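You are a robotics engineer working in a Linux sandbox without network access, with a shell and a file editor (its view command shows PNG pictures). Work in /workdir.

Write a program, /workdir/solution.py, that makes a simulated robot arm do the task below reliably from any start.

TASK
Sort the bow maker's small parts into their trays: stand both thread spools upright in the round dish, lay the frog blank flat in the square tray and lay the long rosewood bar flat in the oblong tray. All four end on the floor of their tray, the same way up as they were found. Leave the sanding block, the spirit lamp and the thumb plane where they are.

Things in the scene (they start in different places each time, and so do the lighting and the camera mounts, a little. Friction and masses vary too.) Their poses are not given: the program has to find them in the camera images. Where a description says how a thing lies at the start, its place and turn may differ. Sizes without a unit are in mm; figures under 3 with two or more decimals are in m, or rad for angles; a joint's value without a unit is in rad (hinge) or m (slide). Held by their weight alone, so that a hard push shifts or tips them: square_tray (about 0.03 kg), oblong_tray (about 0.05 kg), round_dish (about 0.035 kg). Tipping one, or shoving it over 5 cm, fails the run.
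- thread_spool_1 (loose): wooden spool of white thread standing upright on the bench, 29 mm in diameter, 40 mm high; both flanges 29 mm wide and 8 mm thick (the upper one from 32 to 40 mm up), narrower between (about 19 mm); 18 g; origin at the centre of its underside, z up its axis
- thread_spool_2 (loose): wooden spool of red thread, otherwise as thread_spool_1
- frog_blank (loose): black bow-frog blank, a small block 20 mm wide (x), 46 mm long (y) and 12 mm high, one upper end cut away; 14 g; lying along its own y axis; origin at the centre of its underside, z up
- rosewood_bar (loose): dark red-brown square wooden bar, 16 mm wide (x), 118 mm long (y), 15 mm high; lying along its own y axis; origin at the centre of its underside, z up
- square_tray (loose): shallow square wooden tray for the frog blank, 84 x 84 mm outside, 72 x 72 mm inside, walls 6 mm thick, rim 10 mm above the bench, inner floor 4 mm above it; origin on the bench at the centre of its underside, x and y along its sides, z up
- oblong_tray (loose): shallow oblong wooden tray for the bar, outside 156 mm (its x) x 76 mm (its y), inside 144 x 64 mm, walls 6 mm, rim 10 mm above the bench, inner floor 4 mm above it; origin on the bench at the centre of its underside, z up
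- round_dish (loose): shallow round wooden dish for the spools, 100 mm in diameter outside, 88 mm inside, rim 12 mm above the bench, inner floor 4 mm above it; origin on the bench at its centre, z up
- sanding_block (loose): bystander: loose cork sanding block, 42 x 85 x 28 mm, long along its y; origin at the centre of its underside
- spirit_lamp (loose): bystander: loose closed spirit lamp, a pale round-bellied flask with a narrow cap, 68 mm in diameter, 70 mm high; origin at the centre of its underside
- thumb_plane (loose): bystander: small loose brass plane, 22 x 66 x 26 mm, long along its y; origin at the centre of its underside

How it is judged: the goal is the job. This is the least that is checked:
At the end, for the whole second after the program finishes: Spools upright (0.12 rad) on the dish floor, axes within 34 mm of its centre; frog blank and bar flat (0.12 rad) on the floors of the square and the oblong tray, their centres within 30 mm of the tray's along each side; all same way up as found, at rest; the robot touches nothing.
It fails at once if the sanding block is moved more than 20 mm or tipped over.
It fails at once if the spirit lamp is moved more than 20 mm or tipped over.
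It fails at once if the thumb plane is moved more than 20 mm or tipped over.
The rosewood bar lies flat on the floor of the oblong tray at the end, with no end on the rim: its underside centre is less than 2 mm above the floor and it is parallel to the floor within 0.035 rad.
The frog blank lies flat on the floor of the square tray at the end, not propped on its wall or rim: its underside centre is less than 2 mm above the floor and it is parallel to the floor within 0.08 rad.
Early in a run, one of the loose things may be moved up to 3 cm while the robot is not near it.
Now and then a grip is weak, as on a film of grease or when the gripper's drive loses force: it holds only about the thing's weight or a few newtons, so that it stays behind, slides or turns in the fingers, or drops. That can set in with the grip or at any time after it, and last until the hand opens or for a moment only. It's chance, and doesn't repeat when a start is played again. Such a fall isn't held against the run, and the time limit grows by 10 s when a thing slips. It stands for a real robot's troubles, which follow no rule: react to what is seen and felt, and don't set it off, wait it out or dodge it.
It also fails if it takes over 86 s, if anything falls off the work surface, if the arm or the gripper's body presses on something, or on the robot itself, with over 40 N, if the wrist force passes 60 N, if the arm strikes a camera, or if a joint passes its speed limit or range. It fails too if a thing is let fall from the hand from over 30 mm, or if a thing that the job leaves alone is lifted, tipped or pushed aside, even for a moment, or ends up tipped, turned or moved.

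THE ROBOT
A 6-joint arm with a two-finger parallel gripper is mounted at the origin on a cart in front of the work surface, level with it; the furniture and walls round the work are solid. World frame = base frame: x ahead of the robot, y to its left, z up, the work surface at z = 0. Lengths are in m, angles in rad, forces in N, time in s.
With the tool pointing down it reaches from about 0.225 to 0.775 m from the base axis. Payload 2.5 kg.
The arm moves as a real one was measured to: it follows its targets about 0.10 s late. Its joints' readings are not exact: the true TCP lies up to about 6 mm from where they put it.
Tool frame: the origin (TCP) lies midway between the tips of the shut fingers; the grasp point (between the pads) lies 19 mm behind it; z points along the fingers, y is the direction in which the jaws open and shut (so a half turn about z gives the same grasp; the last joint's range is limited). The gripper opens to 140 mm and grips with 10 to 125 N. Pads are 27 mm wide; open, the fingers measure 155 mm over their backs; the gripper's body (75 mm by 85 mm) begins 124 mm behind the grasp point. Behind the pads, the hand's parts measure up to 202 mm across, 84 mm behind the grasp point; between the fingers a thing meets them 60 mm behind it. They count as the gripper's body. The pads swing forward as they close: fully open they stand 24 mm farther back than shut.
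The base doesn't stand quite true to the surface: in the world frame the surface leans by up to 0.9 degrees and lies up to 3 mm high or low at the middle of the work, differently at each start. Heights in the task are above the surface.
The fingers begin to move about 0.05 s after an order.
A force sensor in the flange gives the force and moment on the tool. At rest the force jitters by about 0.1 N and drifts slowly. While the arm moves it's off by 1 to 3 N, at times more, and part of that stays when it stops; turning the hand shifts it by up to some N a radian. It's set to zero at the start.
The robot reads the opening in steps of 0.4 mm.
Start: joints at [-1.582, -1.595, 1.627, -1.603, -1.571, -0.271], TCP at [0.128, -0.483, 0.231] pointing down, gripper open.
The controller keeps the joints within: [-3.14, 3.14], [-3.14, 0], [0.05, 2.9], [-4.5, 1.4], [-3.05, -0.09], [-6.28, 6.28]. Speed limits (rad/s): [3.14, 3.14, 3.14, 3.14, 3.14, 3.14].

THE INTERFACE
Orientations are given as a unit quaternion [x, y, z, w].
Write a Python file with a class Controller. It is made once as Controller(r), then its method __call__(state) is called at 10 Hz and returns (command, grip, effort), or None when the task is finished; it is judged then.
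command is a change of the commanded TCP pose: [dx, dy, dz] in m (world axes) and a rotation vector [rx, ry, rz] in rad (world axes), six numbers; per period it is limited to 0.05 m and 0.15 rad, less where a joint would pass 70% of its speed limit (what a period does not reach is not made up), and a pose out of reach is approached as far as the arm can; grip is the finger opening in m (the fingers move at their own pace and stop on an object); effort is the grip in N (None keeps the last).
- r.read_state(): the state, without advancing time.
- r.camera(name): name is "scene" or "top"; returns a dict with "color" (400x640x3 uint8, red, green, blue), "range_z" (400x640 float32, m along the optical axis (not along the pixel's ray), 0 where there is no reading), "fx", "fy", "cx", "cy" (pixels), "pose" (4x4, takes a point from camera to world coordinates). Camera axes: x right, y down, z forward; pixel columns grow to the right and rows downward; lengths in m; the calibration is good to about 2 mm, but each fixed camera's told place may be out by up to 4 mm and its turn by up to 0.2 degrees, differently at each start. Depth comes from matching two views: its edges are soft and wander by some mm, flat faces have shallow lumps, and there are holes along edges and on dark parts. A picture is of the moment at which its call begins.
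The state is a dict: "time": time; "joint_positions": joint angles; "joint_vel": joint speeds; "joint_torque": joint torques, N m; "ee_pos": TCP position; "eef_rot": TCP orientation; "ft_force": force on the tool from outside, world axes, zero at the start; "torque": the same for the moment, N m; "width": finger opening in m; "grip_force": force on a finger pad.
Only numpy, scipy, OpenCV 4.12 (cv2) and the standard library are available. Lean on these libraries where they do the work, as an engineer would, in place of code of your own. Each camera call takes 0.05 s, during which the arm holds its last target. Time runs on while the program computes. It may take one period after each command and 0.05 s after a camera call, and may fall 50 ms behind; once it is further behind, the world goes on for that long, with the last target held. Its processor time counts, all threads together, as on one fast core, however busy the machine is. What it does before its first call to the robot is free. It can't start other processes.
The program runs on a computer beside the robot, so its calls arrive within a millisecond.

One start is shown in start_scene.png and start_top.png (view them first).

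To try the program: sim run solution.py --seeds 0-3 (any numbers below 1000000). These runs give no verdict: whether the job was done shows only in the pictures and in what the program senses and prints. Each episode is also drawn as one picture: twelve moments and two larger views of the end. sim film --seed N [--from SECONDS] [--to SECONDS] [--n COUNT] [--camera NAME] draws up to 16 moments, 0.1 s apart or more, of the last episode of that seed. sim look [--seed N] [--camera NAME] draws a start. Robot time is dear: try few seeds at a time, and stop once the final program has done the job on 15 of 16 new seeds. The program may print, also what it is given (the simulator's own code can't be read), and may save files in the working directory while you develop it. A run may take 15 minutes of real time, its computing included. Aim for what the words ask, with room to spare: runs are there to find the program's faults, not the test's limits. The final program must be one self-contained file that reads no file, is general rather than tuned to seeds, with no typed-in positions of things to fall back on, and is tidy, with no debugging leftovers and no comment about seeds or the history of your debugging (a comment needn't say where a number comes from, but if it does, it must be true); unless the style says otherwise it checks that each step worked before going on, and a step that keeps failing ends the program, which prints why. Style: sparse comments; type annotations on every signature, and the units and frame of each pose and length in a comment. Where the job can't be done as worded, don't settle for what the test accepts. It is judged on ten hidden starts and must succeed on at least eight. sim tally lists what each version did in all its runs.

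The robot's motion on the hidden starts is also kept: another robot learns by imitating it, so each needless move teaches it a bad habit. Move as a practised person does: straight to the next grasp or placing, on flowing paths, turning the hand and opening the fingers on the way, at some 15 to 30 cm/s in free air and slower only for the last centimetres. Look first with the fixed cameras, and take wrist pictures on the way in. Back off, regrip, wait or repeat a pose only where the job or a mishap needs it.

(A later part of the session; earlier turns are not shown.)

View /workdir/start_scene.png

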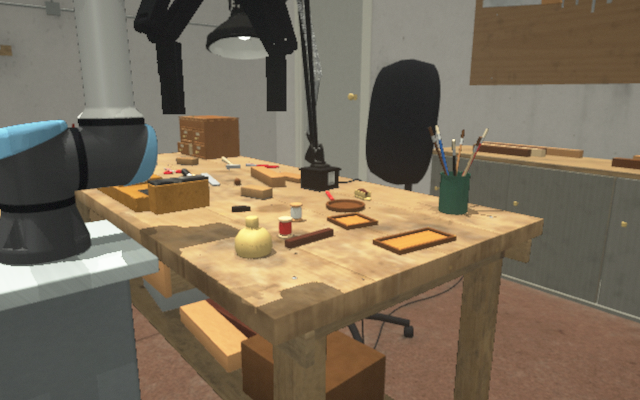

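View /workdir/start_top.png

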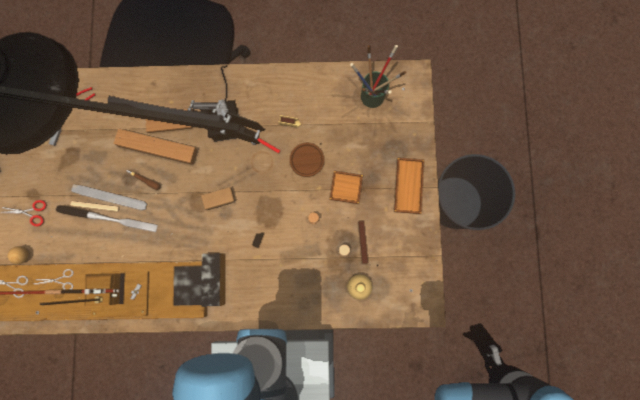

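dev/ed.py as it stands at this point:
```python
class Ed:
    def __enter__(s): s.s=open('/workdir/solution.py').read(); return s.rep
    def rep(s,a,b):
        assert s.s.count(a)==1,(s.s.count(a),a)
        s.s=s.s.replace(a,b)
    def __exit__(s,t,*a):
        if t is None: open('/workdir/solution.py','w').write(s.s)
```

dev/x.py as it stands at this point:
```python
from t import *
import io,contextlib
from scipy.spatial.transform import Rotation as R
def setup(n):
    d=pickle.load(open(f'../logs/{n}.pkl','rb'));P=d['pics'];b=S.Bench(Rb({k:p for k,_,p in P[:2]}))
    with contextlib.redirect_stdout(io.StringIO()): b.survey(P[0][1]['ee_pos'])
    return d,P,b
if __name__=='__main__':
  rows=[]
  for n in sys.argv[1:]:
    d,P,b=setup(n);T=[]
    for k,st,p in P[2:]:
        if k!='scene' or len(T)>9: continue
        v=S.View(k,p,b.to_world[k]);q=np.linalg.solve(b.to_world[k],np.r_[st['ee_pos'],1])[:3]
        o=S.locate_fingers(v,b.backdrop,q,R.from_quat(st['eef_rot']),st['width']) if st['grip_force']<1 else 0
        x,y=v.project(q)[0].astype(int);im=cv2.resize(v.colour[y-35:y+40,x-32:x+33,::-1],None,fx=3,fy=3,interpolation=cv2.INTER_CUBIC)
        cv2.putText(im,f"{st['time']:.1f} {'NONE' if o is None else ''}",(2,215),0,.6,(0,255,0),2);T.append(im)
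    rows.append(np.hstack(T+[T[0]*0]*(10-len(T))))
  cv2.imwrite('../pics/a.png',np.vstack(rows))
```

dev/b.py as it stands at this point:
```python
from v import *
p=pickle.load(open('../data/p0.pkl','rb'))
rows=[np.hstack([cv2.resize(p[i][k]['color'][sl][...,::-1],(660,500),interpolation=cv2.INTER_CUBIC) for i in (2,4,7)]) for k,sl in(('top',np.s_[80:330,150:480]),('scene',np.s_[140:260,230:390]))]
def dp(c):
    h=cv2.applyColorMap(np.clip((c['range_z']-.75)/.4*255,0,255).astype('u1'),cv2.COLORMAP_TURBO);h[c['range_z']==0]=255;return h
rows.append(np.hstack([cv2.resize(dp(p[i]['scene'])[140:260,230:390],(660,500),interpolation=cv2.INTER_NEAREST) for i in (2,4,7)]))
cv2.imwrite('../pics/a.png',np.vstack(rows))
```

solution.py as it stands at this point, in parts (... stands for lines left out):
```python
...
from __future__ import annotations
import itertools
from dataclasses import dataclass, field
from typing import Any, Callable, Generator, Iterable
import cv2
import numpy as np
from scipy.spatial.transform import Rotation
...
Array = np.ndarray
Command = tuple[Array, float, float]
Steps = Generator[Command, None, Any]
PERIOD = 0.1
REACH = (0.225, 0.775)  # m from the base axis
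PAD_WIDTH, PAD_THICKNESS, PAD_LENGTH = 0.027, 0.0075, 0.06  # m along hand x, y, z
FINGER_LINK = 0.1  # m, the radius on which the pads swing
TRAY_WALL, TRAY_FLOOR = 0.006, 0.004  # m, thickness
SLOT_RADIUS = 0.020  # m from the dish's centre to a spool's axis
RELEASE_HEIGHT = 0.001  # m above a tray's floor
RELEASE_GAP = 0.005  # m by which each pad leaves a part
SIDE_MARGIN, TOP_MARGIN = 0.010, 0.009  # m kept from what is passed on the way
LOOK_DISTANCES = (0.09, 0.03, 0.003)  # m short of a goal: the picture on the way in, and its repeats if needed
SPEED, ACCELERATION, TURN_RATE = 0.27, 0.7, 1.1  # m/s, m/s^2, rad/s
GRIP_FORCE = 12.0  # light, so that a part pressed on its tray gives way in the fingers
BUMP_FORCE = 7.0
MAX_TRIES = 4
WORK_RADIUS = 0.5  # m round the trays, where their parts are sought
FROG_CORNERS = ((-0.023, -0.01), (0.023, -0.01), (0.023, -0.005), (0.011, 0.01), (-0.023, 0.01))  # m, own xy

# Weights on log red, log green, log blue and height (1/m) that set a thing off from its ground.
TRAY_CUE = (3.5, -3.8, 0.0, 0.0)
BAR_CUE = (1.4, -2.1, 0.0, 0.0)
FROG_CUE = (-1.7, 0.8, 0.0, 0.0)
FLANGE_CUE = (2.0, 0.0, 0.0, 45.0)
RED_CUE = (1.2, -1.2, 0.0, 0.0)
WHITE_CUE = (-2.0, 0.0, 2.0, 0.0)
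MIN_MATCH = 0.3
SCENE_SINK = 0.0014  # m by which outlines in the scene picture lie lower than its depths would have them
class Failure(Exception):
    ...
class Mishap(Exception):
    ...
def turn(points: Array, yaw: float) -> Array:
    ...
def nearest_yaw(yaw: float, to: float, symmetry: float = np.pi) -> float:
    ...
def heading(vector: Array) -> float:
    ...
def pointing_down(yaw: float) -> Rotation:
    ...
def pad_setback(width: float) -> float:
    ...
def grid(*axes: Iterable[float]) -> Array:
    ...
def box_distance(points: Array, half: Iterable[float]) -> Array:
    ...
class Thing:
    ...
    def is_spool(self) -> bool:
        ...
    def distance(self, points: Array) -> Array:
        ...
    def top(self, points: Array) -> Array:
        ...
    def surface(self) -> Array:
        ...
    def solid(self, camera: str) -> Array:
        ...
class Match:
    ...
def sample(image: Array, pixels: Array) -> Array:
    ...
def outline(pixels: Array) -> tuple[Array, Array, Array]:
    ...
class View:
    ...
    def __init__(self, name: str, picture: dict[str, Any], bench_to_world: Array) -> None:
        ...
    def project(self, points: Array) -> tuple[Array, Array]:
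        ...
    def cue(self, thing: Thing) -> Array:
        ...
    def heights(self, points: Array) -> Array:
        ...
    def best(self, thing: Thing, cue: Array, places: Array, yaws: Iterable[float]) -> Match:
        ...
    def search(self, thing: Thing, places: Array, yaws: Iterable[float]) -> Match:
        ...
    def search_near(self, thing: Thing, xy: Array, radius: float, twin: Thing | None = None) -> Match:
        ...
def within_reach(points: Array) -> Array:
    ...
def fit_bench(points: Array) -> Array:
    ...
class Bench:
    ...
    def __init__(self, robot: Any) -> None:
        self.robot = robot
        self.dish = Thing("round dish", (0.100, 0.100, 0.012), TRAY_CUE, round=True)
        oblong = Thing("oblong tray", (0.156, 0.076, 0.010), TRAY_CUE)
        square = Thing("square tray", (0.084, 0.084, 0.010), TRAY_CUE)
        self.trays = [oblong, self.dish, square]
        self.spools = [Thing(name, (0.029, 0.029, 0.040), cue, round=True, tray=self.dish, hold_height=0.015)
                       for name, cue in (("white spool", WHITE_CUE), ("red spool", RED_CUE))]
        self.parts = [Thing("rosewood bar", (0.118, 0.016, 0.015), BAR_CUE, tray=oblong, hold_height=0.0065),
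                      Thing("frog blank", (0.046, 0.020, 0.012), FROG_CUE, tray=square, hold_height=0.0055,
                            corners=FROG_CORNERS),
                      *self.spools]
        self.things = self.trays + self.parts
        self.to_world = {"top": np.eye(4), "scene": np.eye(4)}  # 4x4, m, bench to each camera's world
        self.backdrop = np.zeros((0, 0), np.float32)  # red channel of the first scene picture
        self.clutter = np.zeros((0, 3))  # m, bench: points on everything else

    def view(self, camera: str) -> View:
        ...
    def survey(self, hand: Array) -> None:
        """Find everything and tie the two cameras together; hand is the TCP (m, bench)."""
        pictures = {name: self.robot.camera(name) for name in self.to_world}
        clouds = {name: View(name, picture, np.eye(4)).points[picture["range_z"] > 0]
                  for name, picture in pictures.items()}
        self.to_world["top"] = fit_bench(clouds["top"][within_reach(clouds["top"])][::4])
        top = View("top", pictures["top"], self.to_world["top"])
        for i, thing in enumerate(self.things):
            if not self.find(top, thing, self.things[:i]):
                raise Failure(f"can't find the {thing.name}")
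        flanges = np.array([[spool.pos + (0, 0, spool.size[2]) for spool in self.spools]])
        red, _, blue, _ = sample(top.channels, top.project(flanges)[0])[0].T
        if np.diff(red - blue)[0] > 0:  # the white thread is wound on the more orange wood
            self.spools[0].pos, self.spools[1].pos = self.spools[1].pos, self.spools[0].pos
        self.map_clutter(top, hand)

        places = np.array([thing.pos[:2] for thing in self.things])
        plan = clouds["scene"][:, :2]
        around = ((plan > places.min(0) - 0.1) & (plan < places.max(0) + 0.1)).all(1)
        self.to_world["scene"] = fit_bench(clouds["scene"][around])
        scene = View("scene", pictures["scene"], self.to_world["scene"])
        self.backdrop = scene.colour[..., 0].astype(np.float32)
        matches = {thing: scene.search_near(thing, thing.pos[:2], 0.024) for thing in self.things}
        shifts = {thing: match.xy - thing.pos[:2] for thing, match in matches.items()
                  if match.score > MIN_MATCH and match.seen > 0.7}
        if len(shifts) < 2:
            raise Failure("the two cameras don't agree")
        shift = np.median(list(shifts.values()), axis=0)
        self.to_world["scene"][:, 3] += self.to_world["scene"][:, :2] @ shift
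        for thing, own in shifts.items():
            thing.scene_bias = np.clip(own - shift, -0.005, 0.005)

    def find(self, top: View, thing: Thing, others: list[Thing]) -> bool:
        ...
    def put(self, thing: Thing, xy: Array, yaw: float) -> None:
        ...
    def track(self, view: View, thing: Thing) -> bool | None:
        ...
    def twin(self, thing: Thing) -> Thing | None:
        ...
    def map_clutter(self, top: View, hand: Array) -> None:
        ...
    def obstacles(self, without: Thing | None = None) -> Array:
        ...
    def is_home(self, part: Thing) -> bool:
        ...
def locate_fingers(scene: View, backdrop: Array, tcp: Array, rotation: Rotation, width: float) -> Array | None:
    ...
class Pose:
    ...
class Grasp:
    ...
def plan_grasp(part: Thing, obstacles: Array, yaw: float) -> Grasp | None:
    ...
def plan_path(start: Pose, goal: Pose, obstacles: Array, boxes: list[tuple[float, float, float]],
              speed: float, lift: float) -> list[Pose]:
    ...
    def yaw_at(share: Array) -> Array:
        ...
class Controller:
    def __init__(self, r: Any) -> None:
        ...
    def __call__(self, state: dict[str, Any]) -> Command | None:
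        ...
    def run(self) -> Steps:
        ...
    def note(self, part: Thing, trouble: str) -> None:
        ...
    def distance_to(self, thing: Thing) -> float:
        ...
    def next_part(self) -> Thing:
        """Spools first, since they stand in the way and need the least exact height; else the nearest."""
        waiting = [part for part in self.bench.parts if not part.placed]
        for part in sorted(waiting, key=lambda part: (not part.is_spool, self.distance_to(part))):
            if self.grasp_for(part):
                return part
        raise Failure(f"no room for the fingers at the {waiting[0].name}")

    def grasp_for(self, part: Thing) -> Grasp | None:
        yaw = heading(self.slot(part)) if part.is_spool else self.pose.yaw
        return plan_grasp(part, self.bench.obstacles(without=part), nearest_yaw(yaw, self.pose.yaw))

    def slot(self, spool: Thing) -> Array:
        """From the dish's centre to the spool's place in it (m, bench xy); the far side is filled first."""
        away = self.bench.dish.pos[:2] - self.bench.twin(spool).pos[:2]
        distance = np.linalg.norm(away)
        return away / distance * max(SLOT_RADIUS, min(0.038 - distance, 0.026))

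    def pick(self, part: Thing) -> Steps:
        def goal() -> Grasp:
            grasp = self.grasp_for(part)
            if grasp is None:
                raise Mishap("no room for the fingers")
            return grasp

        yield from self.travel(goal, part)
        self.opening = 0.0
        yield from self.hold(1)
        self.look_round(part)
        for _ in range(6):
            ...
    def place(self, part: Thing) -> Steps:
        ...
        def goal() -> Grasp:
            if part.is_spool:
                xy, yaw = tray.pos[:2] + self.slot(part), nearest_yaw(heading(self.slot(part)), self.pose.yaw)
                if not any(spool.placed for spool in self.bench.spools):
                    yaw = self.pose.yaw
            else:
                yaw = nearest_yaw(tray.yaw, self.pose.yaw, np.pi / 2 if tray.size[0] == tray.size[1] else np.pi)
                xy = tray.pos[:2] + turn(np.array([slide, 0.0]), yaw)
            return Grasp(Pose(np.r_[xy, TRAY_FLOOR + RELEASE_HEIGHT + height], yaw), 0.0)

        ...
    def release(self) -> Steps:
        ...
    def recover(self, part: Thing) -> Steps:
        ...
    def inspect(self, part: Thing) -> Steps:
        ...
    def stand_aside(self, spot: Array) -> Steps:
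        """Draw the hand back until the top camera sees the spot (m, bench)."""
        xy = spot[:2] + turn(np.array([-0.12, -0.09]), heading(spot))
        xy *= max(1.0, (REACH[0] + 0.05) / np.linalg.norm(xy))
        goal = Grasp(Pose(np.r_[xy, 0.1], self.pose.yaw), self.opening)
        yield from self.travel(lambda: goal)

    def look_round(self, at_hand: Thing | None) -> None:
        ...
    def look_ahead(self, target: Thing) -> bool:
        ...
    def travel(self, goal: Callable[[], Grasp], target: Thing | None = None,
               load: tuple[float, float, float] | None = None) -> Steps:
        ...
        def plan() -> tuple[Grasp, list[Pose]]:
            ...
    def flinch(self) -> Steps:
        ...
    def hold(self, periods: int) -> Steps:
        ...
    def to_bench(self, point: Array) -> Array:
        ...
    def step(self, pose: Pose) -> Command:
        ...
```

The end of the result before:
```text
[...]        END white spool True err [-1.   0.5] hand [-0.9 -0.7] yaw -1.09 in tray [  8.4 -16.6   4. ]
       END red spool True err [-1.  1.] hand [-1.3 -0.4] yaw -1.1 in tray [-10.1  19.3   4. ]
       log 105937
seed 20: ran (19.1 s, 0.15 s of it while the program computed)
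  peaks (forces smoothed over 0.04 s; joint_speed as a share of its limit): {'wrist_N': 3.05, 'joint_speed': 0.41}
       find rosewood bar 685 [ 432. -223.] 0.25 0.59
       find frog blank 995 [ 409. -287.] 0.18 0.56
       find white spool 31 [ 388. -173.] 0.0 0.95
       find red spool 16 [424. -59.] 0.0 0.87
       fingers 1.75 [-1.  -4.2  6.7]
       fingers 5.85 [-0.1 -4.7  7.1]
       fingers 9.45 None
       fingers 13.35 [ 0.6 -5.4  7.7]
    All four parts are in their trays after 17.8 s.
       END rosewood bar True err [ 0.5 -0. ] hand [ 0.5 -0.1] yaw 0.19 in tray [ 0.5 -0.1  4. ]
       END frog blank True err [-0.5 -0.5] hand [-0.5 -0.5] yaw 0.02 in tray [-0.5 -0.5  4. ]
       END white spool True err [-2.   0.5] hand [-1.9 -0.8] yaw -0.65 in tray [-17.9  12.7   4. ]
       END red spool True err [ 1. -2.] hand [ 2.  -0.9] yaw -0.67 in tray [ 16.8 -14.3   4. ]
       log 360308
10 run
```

```bash
cd /workdir/dev; python3 - <<'E'
from ed import Ed
with Ed() as rep:
    rep("0.27, 0.7, 1.1","0.27, 0.7, 1.25")
    a=open('../solution.py').read()
    rep(a[a.index("    def grasp_for"):a.index("    def pick(")],'''    def grasp_for(self, part: Thing) -> Grasp | None:
        """A spool is taken as it will be set down: along the row of two, which lies like the oblong tray."""
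        yaw = self.pose.yaw
        if part.is_spool:
            twin = self.bench.twin(part)
            yaw = heading(twin.pos - part.tray.pos) if twin.placed else self.bench.oblong.yaw
        return plan_grasp(part, self.bench.obstacles(without=part), nearest_yaw(yaw, self.pose.yaw))

    def slot(self, spool: Thing, yaw: float) -> Array:
        """From the dish's centre to the place (m, bench xy) of a spool held at yaw; the far side comes first."""
        twin = self.bench.twin(spool)
        away = self.bench.dish.pos[:2] - twin.pos[:2]
        if not twin.placed:
            return turn(np.array([SLOT_RADIUS, 0.0]), nearest_yaw(yaw, heading(away)))
        return turn(np.array([np.clip(0.038 - np.linalg.norm(away), SLOT_RADIUS, 0.026), 0.0]), heading(away))

''')
    rep('''                xy, yaw = tray.pos[:2] + self.slot(part), nearest_yaw(heading(self.slot(part)), self.pose.yaw)
                if not any(spool.placed for spool in self.bench.spools):
                    yaw = self.pose.yaw
''','''                slot = self.slot(part, self.pose.yaw)
                xy, yaw = tray.pos[:2] + slot, nearest_yaw(heading(slot), self.pose.yaw)
''')
    rep('        oblong = Thing("oblong','        self.oblong = Thing("oblong');rep("[oblong, self.dish","[self.oblong, self.dish");rep("tray=oblong","tray=self.oblong")
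    rep('''        xy = spot[:2] + turn(np.array([-0.12, -0.09]), heading(spot))
''','''        eye = self.bench.top_camera
        wrist = spot[:2] + turn(np.array([-0.11, -0.13]), heading(spot))  # m, bench: where it shall appear
        xy = eye[:2] + (wrist - eye[:2]) * (1 - (ASIDE_HEIGHT + WRIST_HEIGHT) / eye[2])
''')
    rep("np.r_[xy, 0.1]","np.r_[xy, ASIDE_HEIGHT]")
    rep("MAX_TRIES = 4\n","MAX_TRIES = 4\nASIDE_HEIGHT = 0.08  # m above the bench, for the finger tips while the top camera looks\nWRIST_HEIGHT = 0.38  # m from the finger tips up to the top of the wrist\n")
    rep("        self.backdrop = np.zeros(","        self.top_camera = np.zeros(3)  # m, bench\n        self.backdrop = np.zeros(")
    rep("        for i, thing in enumerate(self.things):","        self.top_camera = top.to_bench[:3, 3]\n        for i, thing in enumerate(self.things):")
E
cat > drop.py <<'E'
exec(open('/workdir/dev/run.py').read())
Base=Controller
class Controller(Base):
    plan=None;k=0
    def __call__(s,st):
        out=super().__call__(st)
        if s.plan is None:
            g=np.random.default_rng(int(abs(s.r.pics[0][2]['pose'][0,3])*1e7))
            s.plan={p.name:int(g.integers(3,15)) for p in s.c.bench.parts if g.random()<.7}
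        h=s.c.held;s.k=s.k+1 if h else 0
        if out and h and h.name in s.plan and s.k>=s.plan[h.name]:
            if s.k>s.plan[h.name]: del s.plan[h.name]
            else: print('   INJECT',round(st['time'],2),h.name,(s.c.pose.pos*1e3).round(),round(s.c.speed,2))
            return out[0],h.size[1]+.002,out[2]
        return out
E
cd ..; sim run dev/drop.py --seeds 21-26 | grep -vE "find .*(tray|dish)|printed|grip .* 1[1-4]\.[0-9] \[|fingers [0-9]"; cd dev; python3 - <<'E'
from x import *
d,P,b=setup('201694')
cv2.imwrite('../pics/a.png',np.hstack([cv2.resize(p['color'][100:300,250:450,::-1],None,fx=3,fy=3) for k,st,p in P if k=='top'][-3:]))
E
```

View /workdir/pics/a.png

```text
seed 21: ran (24.5 s, 0.35 s of it while the program computed)
  peaks (forces smoothed over 0.04 s; joint_speed as a share of its limit): {'wrist_N': 3.16, 'joint_speed': 0.26}
       find rosewood bar 730 [ 407. -289.] 0.06 0.65
       find frog blank 398 [ 442. -165.] 5.8 0.59
       find white spool 25 [ 496. -226.] 0.0 0.91
       find red spool 12 [440. -42.] 0.0 0.88
       top oblong tray moved [22.  -1.5] 0.0 [0.29 1.   0.61 1.  ]
       INJECT 16.25 rosewood bar [ 459. -321.   36.] 0.25
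          16.35 rosewood bar w 17.8 g 0.0 [-1.8  2.3 -0. ] [ 459. -321.   36.]
          16.45 rosewood bar w 18.1 g 0.0 [-3.   1.1  0.1] [ 481. -335.   36.]
          16.55 rosewood bar w 7.9 g 0.0 [-2.6  0.1 -1. ] [ 503. -348.   35.]
    16.6 s, rosewood bar: slipped from the fingers
       find rosewood bar 871 [ 446. -314.] 0.03 0.65
    All four parts are in their trays after 23.1 s.
       END rosewood bar True err [-0.5  1. ] hand [-0.7  0.9] yaw -0.16 in tray [ 0.7 -1.4  4. ]
       END frog blank True err [-0.5  0. ] hand [-0.5 -0.1] yaw -0.16 in tray [-0.1  0.5  4. ]
       END white spool True err [-1. -1.] hand [-0.9 -1.1] yaw -0.07 in tray [-21.    0.3   4. ]
       END red spool True err [-0.5  0.5] hand [-0.6  0.4] yaw -0.16 in tray [19.2 -2.8  4. ]
       log 590180
seed 22: stopped at 40.31 s: the program stopped with an error, or used up its computing time (40.31 s, 0.21 s of it while the program computed)
  peaks (forces smoothed over 0.04 s; joint_speed as a share of its limit): {'wrist_N': 31.21, 'joint_speed': 0.53}
    Traceback (most recent call last):
      File "/workdir/dev/drop.py", line 6, in __call__
        out=super().__call__(st)
      File "<string>", line 24, in __call__
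    OSError: [Errno 27] File too large
       find rosewood bar 748 [437. -91.] 0.19 0.73
       find frog blank 339 [ 442. -198.] 0.39 0.71
       find white spool 29 [ 417. -268.] 0.0 0.89
       find red spool 14 [427. -42.] 0.0 0.87
       INJECT 3.84 white spool [ 561. -181.   47.] 0.26
          3.94 white spool w 31.0 g 0.0 [ 2.6 -0.4 -0. ] [ 561. -181.   47.]
          4.09 white spool w 31.0 g 0.0 [ 1.3 -2.8  0.7] [ 584. -168.   46.]
          4.19 white spool w 21.2 g 0.0 [ 2.4 -1.2  0.6] [ 602. -156.   45.]
    4.3 s, white spool: slipped from the fingers
       find white spool 4 [ 563. -166.] 0.0 0.67
       scene white spool moved [-13. -17.] 0.0 [0.3  1.   0.49 1.  ]
       top white spool moved [ 9.5 16.5] 0.0 [0.05 0.4  0.81 0.95]
    7.6 s, white spool: the fingers closed to 23 mm
       find white spool 5 [ 556. -173.] 0.0 0.71
       grip white spool 11.04 0.019278 8.8 [-1.  -5.1  2.5]
    11.0 s, white spool: the fingers closed to 19 mm
       find white spool 4 [ 326. -307.] 0.0 0.56
       INJECT 15.54 red spool [ 528. -103.   47.] 0.26
          15.64 red spool w 30.6 g 0.0 [-0.9 -0.2  0.3] [ 528. -103.   47.]
          15.74 red spool w 31.0 g 0.0 [ 0.7 -0.5  0.5] [ 551. -116.   47.]
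          15.89 red spool w 21.2 g 0.0 [-1.3  1.   0.7] [ 573. -130.   47.]
    16.0 s, red spool: slipped from the fingers
       find red spool 5 [ 558. -175.] 0.0 0.74
       grip red spool 19.59 0.018522 9.1 [-1.6 -5.8  2.8]
    19.6 s, red spool: the fingers closed to 19 mm
       find red spool 5 [ 556. -177.] 0.0 0.76
       grip red spool 23.19 0.018522 9.0 [-1.7 -5.8  2.8]
    23.2 s, red spool: the fingers closed to 19 mm
       find red spool 6 [ 326. -284.] 0.0 0.42
          26.49 frog blank w 19.7 g 6.9 [ 3.2 -0.6 -1.7] [ 442. -198.   18.]
          26.59 frog blank w 19.7 g 5.4 [ 2.7 -0.9 -0.7] [ 445. -199.   26.]
       INJECT 26.59 frog blank [ 457. -202.   31.] 0.13
          26.69 frog blank w 21.9 g 0.0 [ 2.2 -0.   0.3] [ 457. -202.   31.]
          26.79 frog blank w 21.9 g 0.0 [1.8 0.7 0.2] [ 476. -208.   33.]
          26.89 frog blank w 12.1 g 0.0 [1.9 0.4 0.7] [ 500. -215.   34.]
    27.0 s, frog blank: slipped from the fingers
       find frog blank 394 [ 449. -207.] 0.22 0.71
       top red spool moved [8. 4.] 0.0 [0.32 1.   0.39 1.  ]
       INJECT 35.09 rosewood bar [ 512. -309.   42.] 0.27
          35.19 rosewood bar w 17.8 g 0.0 [ 2.5 -0.5 -1.1] [ 512. -309.   42.]
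          35.29 rosewood bar w 18.1 g 0.0 [ 3.4 -0.9 -0.4] [ 520. -334.   42.]
          35.44 rosewood bar w 7.9 g 0.0 [ 0.8  1.8 -0.7] [ 529. -360.   41.]
    35.5 s, rosewood bar: slipped from the fingers
       find rosewood bar 756 [ 506. -321.] 0.1 0.68
          40.06 rosewood bar w 14.0 g 17.0 [-3.2  5.  33.4] [ 547. -413.   12.]
       bump 33.997132333175216 0.0
       top red spool moved [ 10.  -28.5] 0.0 [0.28 1.   0.48 1.  ]
    Stopped at 40.3 s: no room for the fingers at the white spool
       END rosewood bar False err [0. 0.] hand [0. 0.] yaw 0.13 in tray [0. 0. 4.]
       END frog blank True err [ 0.  -2.5] hand [-0.2 -2.5] yaw 0.09 in tray [-0.2 -2.5  4. ]
       log 537402
seed 23: ran (27.83 s, 0.28 s of it while the program computed)
  peaks (forces smoothed over 0.04 s; joint_speed as a share of its limit): {'wrist_N': 18.62, 'joint_speed': 0.27}
       find rosewood bar 755 [489.   1.] -0.03 0.63
       find frog blank 496 [ 460. -174.] 0.28 0.68
       find white spool 29 [ 449. -360.] 0.0 0.94
       find red spool 16 [ 432. -235.] 0.0 0.93
       INJECT 3.93 red spool [ 615. -316.   45.] 0.24
          4.03 red spool w 30.6 g 0.0 [-6.7  4.2  1.4] [ 615. -316.   45.]
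          4.13 red spool w 31.0 g 0.0 [-5.2  5.8  1.2] [ 632. -311.   43.]
          4.23 red spool w 21.2 g 0.0 [-5.1  5.4  0.1] [ 643. -308.   39.]
    4.3 s, red spool: slipped from the fingers
       top rosewood bar moved [-14.5  -9.5] 0.02 [-0.02  1.    0.63  1.  ]
       find red spool 1 [ 266. -242.] 0.0 0.37
       INJECT 7.63 white spool [ 446. -239.   56.] 0.17
          7.73 white spool w 30.6 g 0.0 [-6.6  5.3 -0.1] [ 446. -239.   56.]
          7.83 white spool w 31.0 g 0.0 [-7.3  5.  -0.1] [ 466. -246.   64.]
          7.93 white spool w 21.2 g 0.0 [-7.   4.9  0.9] [ 491. -254.   68.]
    8.0 s, white spool: slipped from the fingers
       find white spool 16 [ 434. -247.] 0.0 0.92
       bump 22.740996039156233 0.011577338660725928
       top round dish moved [ 3.5 -3. ] 0.0 [0.36 1.   0.54 1.  ]
       INJECT 16.03 frog blank [ 524. -359.   34.] 0.26
          16.18 frog blank w 21.9 g 0.0 [-6.2  7.5 -0.9] [ 524. -359.   34.]
          16.28 frog blank w 21.9 g 0.0 [-6.1  4.8 -0.5] [ 531. -380.   32.]
          16.38 frog blank w 12.1 g 0.0 [-5.8  5.  -0.4] [ 536. -395.   29.]
    16.5 s, frog blank: slipped from the fingers
       find frog blank 533 [ 520. -344.] -0.02 0.7
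       INJECT 21.18 rosewood bar [ 546. -107.   35.] 0.27
          21.28 rosewood bar w 17.8 g 0.0 [-6.8  5.  -1.1] [ 546. -107.   35.]
          21.38 rosewood bar w 18.1 g 0.0 [-6.2  4.5 -0.6] [ 562. -129.   35.]
          21.53 rosewood bar w 7.9 g 0.0 [-6.   5.9 -0.3] [ 576. -148.   33.]
    21.6 s, rosewood bar: slipped from the fingers
       find rosewood bar 699 [538. -97.] 3.04 0.65
    Stopped at 26.5 s: no room for the fingers at the frog blank
       END rosewood bar False err [0. 0.] hand [0. 0.] yaw -0.12 in tray [0. 0. 4.]
       END white spool False err [0. 0.] hand [0. 0.] yaw -0.12 in tray [16.4  1.1  4. ]
       log 181488
seed 24: ran (23.84 s, 0.34 s of it while the program computed)
  peaks (forces smoothed over 0.04 s; joint_speed as a share of its limit): {'wrist_N': 3.95, 'joint_speed': 0.32}
       find rosewood bar 783 [ 477. -295.] 0.21 0.62
       find frog blank 508 [ 386. -207.] 5.94 0.71
       find white spool 29 [426. -18.] 0.0 0.89
       find red spool 16 [476. -77.] 0.0 0.89
       INJECT 8.68 red spool [451. -42.  73.] 0.24
          8.78 red spool w 31.0 g 0.0 [ 0.4 -1.2  0.1] [451. -42.  73.]
          8.88 red spool w 31.0 g 0.0 [ 0.7 -1.7  1.4] [471. -60.  78.]
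          8.97 red spool w 21.2 g 0.0 [-0.2 -1.1  0.3] [490. -78.  79.]
    9.1 s, red spool: slipped from the fingers
       find red spool 2 [722. 240.] 0.0 0.24
       find red spool 1 [673. 223.] 0.0 0.46
       INJECT 13.44 frog blank [ 522. -366.   29.] 0.17
          13.54 frog blank w 21.9 g 0.0 [ 1.6 -3.5 -0.1] [ 522. -366.   29.]
          13.64 frog blank w 21.9 g 0.0 [ 1.3 -2.5  0.1] [ 530. -374.   26.]
          13.74 frog blank w 12.1 g 0.0 [ 1.1 -3.1  0.4] [ 534. -380.   21.]
    13.8 s, frog blank: slipped from the fingers
       find frog blank 381 [ 520. -364.] -0.02 0.75
       grip frog blank 21.34 0.0189 15.6 [-0.5  0.7 -0.6]
          21.74 frog blank w 18.9 g 15.5 [ 0.5 -2.  -0.2] [ 525. -370.   37.]
          21.89 frog blank w 18.9 g 15.5 [ 0.2 -1.7  0.8] [ 532. -378.   31.]
          21.99 frog blank w 18.9 g 15.5 [ 1.3 -2.2  0.5] [ 536. -381.   24.]
          22.09 frog blank w 18.9 g 15.5 [ 1.6 -3.5 -0.3] [ 537. -382.   18.]
          22.19 frog blank w 18.9 g 15.5 [ 1.3 -2.3  0.2] [ 537. -382.   13.]
    Stopped at 22.5 s: no room for the fingers at the red spool
       END rosewood bar True err [ 0.5 -0.5] hand [ 0.6 -0.4] yaw -0.16 in tray [-0.6  0.4  4. ]
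       END frog blank False err [0. 0.] hand [0. 0.] yaw -0.05 in tray [0. 0. 4.]
       END white spool True err [-2.  1.] hand [-2.1  0.6] yaw -0.18 in tray [17.7 -2.6  4. ]
       log 286362
seed 25: stopped at 39.68 s: the program stopped with an error, or used up its computing time (39.68 s, 0.13 s of it while the program computed)
  peaks (forces smoothed over 0.04 s; joint_speed as a share of its limit): {'wrist_N': 3.29, 'joint_speed': 0.25}
    Traceback (most recent call last):
      File "/workdir/dev/drop.py", line 6, in __call__
        out=super().__call__(st)
      File "<string>", line 24, in __call__
    OSError: [Errno 27] File too large
       find rosewood bar 691 [439.  -6.] 3.08 0.52
       find frog blank 448 [ 402. -285.] -0.08 0.49
       find white spool 28 [ 442. -172.] 0.0 0.91
       find red spool 14 [ 490. -114.] 0.0 0.89
       INJECT 3.53 white spool [ 458. -207.   45.] 0.21
          3.63 white spool w 30.6 g 0.0 [0.9 0.8 0.3] [ 458. -207.   45.]
          3.73 white spool w 31.0 g 0.0 [-0.2  1.8  0.6] [ 469. -230.   47.]
          3.83 white spool w 21.2 g 0.0 [ 0.3  0.4 -0.2] [ 480. -254.   47.]
    3.9 s, white spool: slipped from the fingers
       top oblong tray moved [-14.  20.] 0.02 [-0.01  1.    0.56  1.  ]
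       find white spool 13 [ 450. -198.] 0.0 0.92
       INJECT 11.73 red spool [ 489. -115.   44.] 0.16
          11.83 red spool w 31.0 g 0.0 [ 0.1  0.2 -1.1] [ 489. -115.   44.]
          11.93 red spool w 31.0 g 0.0 [ 1.4  1.4 -0.3] [ 489. -121.   64.]
          12.03 red spool w 21.2 g 0.0 [0.3 1.1 0.1] [ 490. -135.   81.]
    12.1 s, red spool: slipped from the fingers
       find red spool 17 [ 488. -116.] 0.0 0.9
       INJECT 19.83 frog blank [ 419. -286.   31.] 0.14
          19.93 frog blank w 21.9 g 0.0 [-0.1  0.2  0.3] [ 419. -286.   31.]
          20.03 frog blank w 21.9 g 0.0 [0.9 0.2 0.3] [ 440. -287.   34.]
          20.13 frog blank w 12.1 g 0.0 [-0.6 -0.5  1.7] [ 465. -288.   35.]
    20.2 s, frog blank: slipped from the fingers
       find frog blank 457 [ 417. -286.] -0.09 0.55
       INJECT 28.03 rosewood bar [465. -36.  35.] 0.22
          28.13 rosewood bar w 17.8 g 0.0 [-0.4  1.6  1.2] [465. -36.  35.]
          28.23 rosewood bar w 18.1 g 0.0 [ 0.   0.7 -0.9] [483. -56.  36.]
          28.33 rosewood bar w 7.9 g 0.0 [-0.5 -0.7  0.1] [500. -76.  36.]
    28.4 s, rosewood bar: slipped from the fingers
       find rosewood bar 692 [456. -24.] 3.1 0.51
       top rosewood bar moved [16.   3.5] -0.03 [0.31 1.   0.32 1.  ]
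    35.1 s, rosewood bar: not well in its tray
       scene rosewood bar moved [-26. -12.] 0.0 [0.22 0.85 0.57 1.  ]
       top rosewood bar moved [11.  3.] -0.02 [0.24 1.   0.36 1.  ]
    All four parts are in their trays after 39.6 s.
       END rosewood bar True err [11.  3.] hand [11.3  1.8] yaw 0.1 in tray [11.3  1.7  4. ]
       END frog blank True err [0. 2.] hand [-0.1  2. ] yaw -0.05 in tray [-0.1  2.   4. ]
       END white spool True err [-0.5 -0. ] hand [-0.5  0.1] yaw 0.12 in tray [19.4  2.9  4. ]
       END red spool True err [-0.5  1.5] hand [-0.3  1.5] yaw 0.1 in tray [-20.4   0.    4. ]
       log 396659
seed 26: ran (31.5 s, 0.3 s of it while the program computed)
  peaks (forces smoothed over 0.04 s; joint_speed as a share of its limit): {'wrist_N': 19.1, 'joint_speed': 0.38}
       find rosewood bar 655 [ 438. -233.] 2.98 0.62
       find frog blank 572 [420. -86.] 5.71 0.63
       find white spool 24 [ 432. -157.] 0.0 0.88
       find red spool 14 [ 470. -364.] 0.0 0.89
       top red spool moved [-30.5  -0.5] 0.0 [-0.06  1.    0.9   1.  ]
       INJECT 4.05 white spool [ 593. -408.   27.] 0.06
          4.15 white spool w 31.0 g 0.0 [ 0.5 -0.1  0.1] [ 593. -408.   27.]
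          4.25 white spool w 31.0 g 0.0 [-0.   0.5 -0.4] [ 593. -408.   22.]
       bump 18.85292079696892 0.0
       INJECT 8.55 red spool [ 546. -389.   42.] 0.17
          8.65 red spool w 31.0 g 0.0 [-0.1  0.6  0.3] [ 546. -389.   42.]
          8.75 red spool w 31.0 g 0.0 [-0.   0.5 -0.1] [ 552. -398.   38.]
          8.85 red spool w 21.2 g 0.0 [-0.1  1.   0.2] [ 554. -402.   32.]
    8.9 s, red spool: slipped from the fingers
       find red spool 3 [ 336. -469.] 0.0 0.57
       grip red spool 12.75 0.0 0.0 [-1.8  2.1  2.4]
    12.8 s, red spool: the fingers closed to 0 mm
       find red spool 3 [658. 223.] 0.0 0.49
       INJECT 16.65 rosewood bar [ 442. -233.   27.] 0.09
          16.75 rosewood bar w 17.8 g 0.0 [-0.7  0.3 -1.4] [ 442. -233.   27.]
          16.85 rosewood bar w 18.1 g 0.0 [-1.8  0.6 -0.7] [ 454. -235.   32.]
          16.95 rosewood bar w 7.9 g 0.0 [-2.3  0.5  0.7] [ 474. -237.   35.]
    17.1 s, rosewood bar: slipped from the fingers
       find rosewood bar 780 [ 438. -234.] 2.96 0.56
       INJECT 24.95 frog blank [ 501. -100.   35.] 0.24
          25.05 frog blank w 21.9 g 0.0 [-1.  -0.4  0.7] [ 501. -100.   35.]
          25.15 frog blank w 21.9 g 0.0 [-0.7  1.7  0. ] [ 523. -103.   34.]
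          25.30 frog blank w 12.1 g 0.0 [-2.1  1.4  0.4] [ 547. -107.   34.]
    25.4 s, frog blank: slipped from the fingers
       find frog blank 728 [499. -90.] 5.92 0.64
    Stopped at 30.2 s: no room for the fingers at the red spool
       END rosewood bar True err [-0.5 -0.5] hand [-0.4 -0.6] yaw -0.13 in tray [0.4 0.6 4. ]
       END frog blank False err [0. 0.] hand [0. 0.] yaw 0.09 in tray [0. 0. 4.]
       END white spool True err [ 5.5 -1.5] hand [ 5.7 -0.7] yaw -0.13 in tray [24.8 -4.2  4. ]
       log 257987
seed 21 drawn, picture: /workdir/pics/film_46_21.png
seed 22 drawn, picture: /workdir/pics/film_46_22.png
seed 23 drawn, picture: /workdir/pics/film_46_23.png
seed 24 drawn, picture: /workdir/pics/film_46_24.png
seed 25 drawn, picture: /workdir/pics/film_46_25.png
seed 26 drawn, picture: /workdir/pics/film_46_26.png
6 run
```

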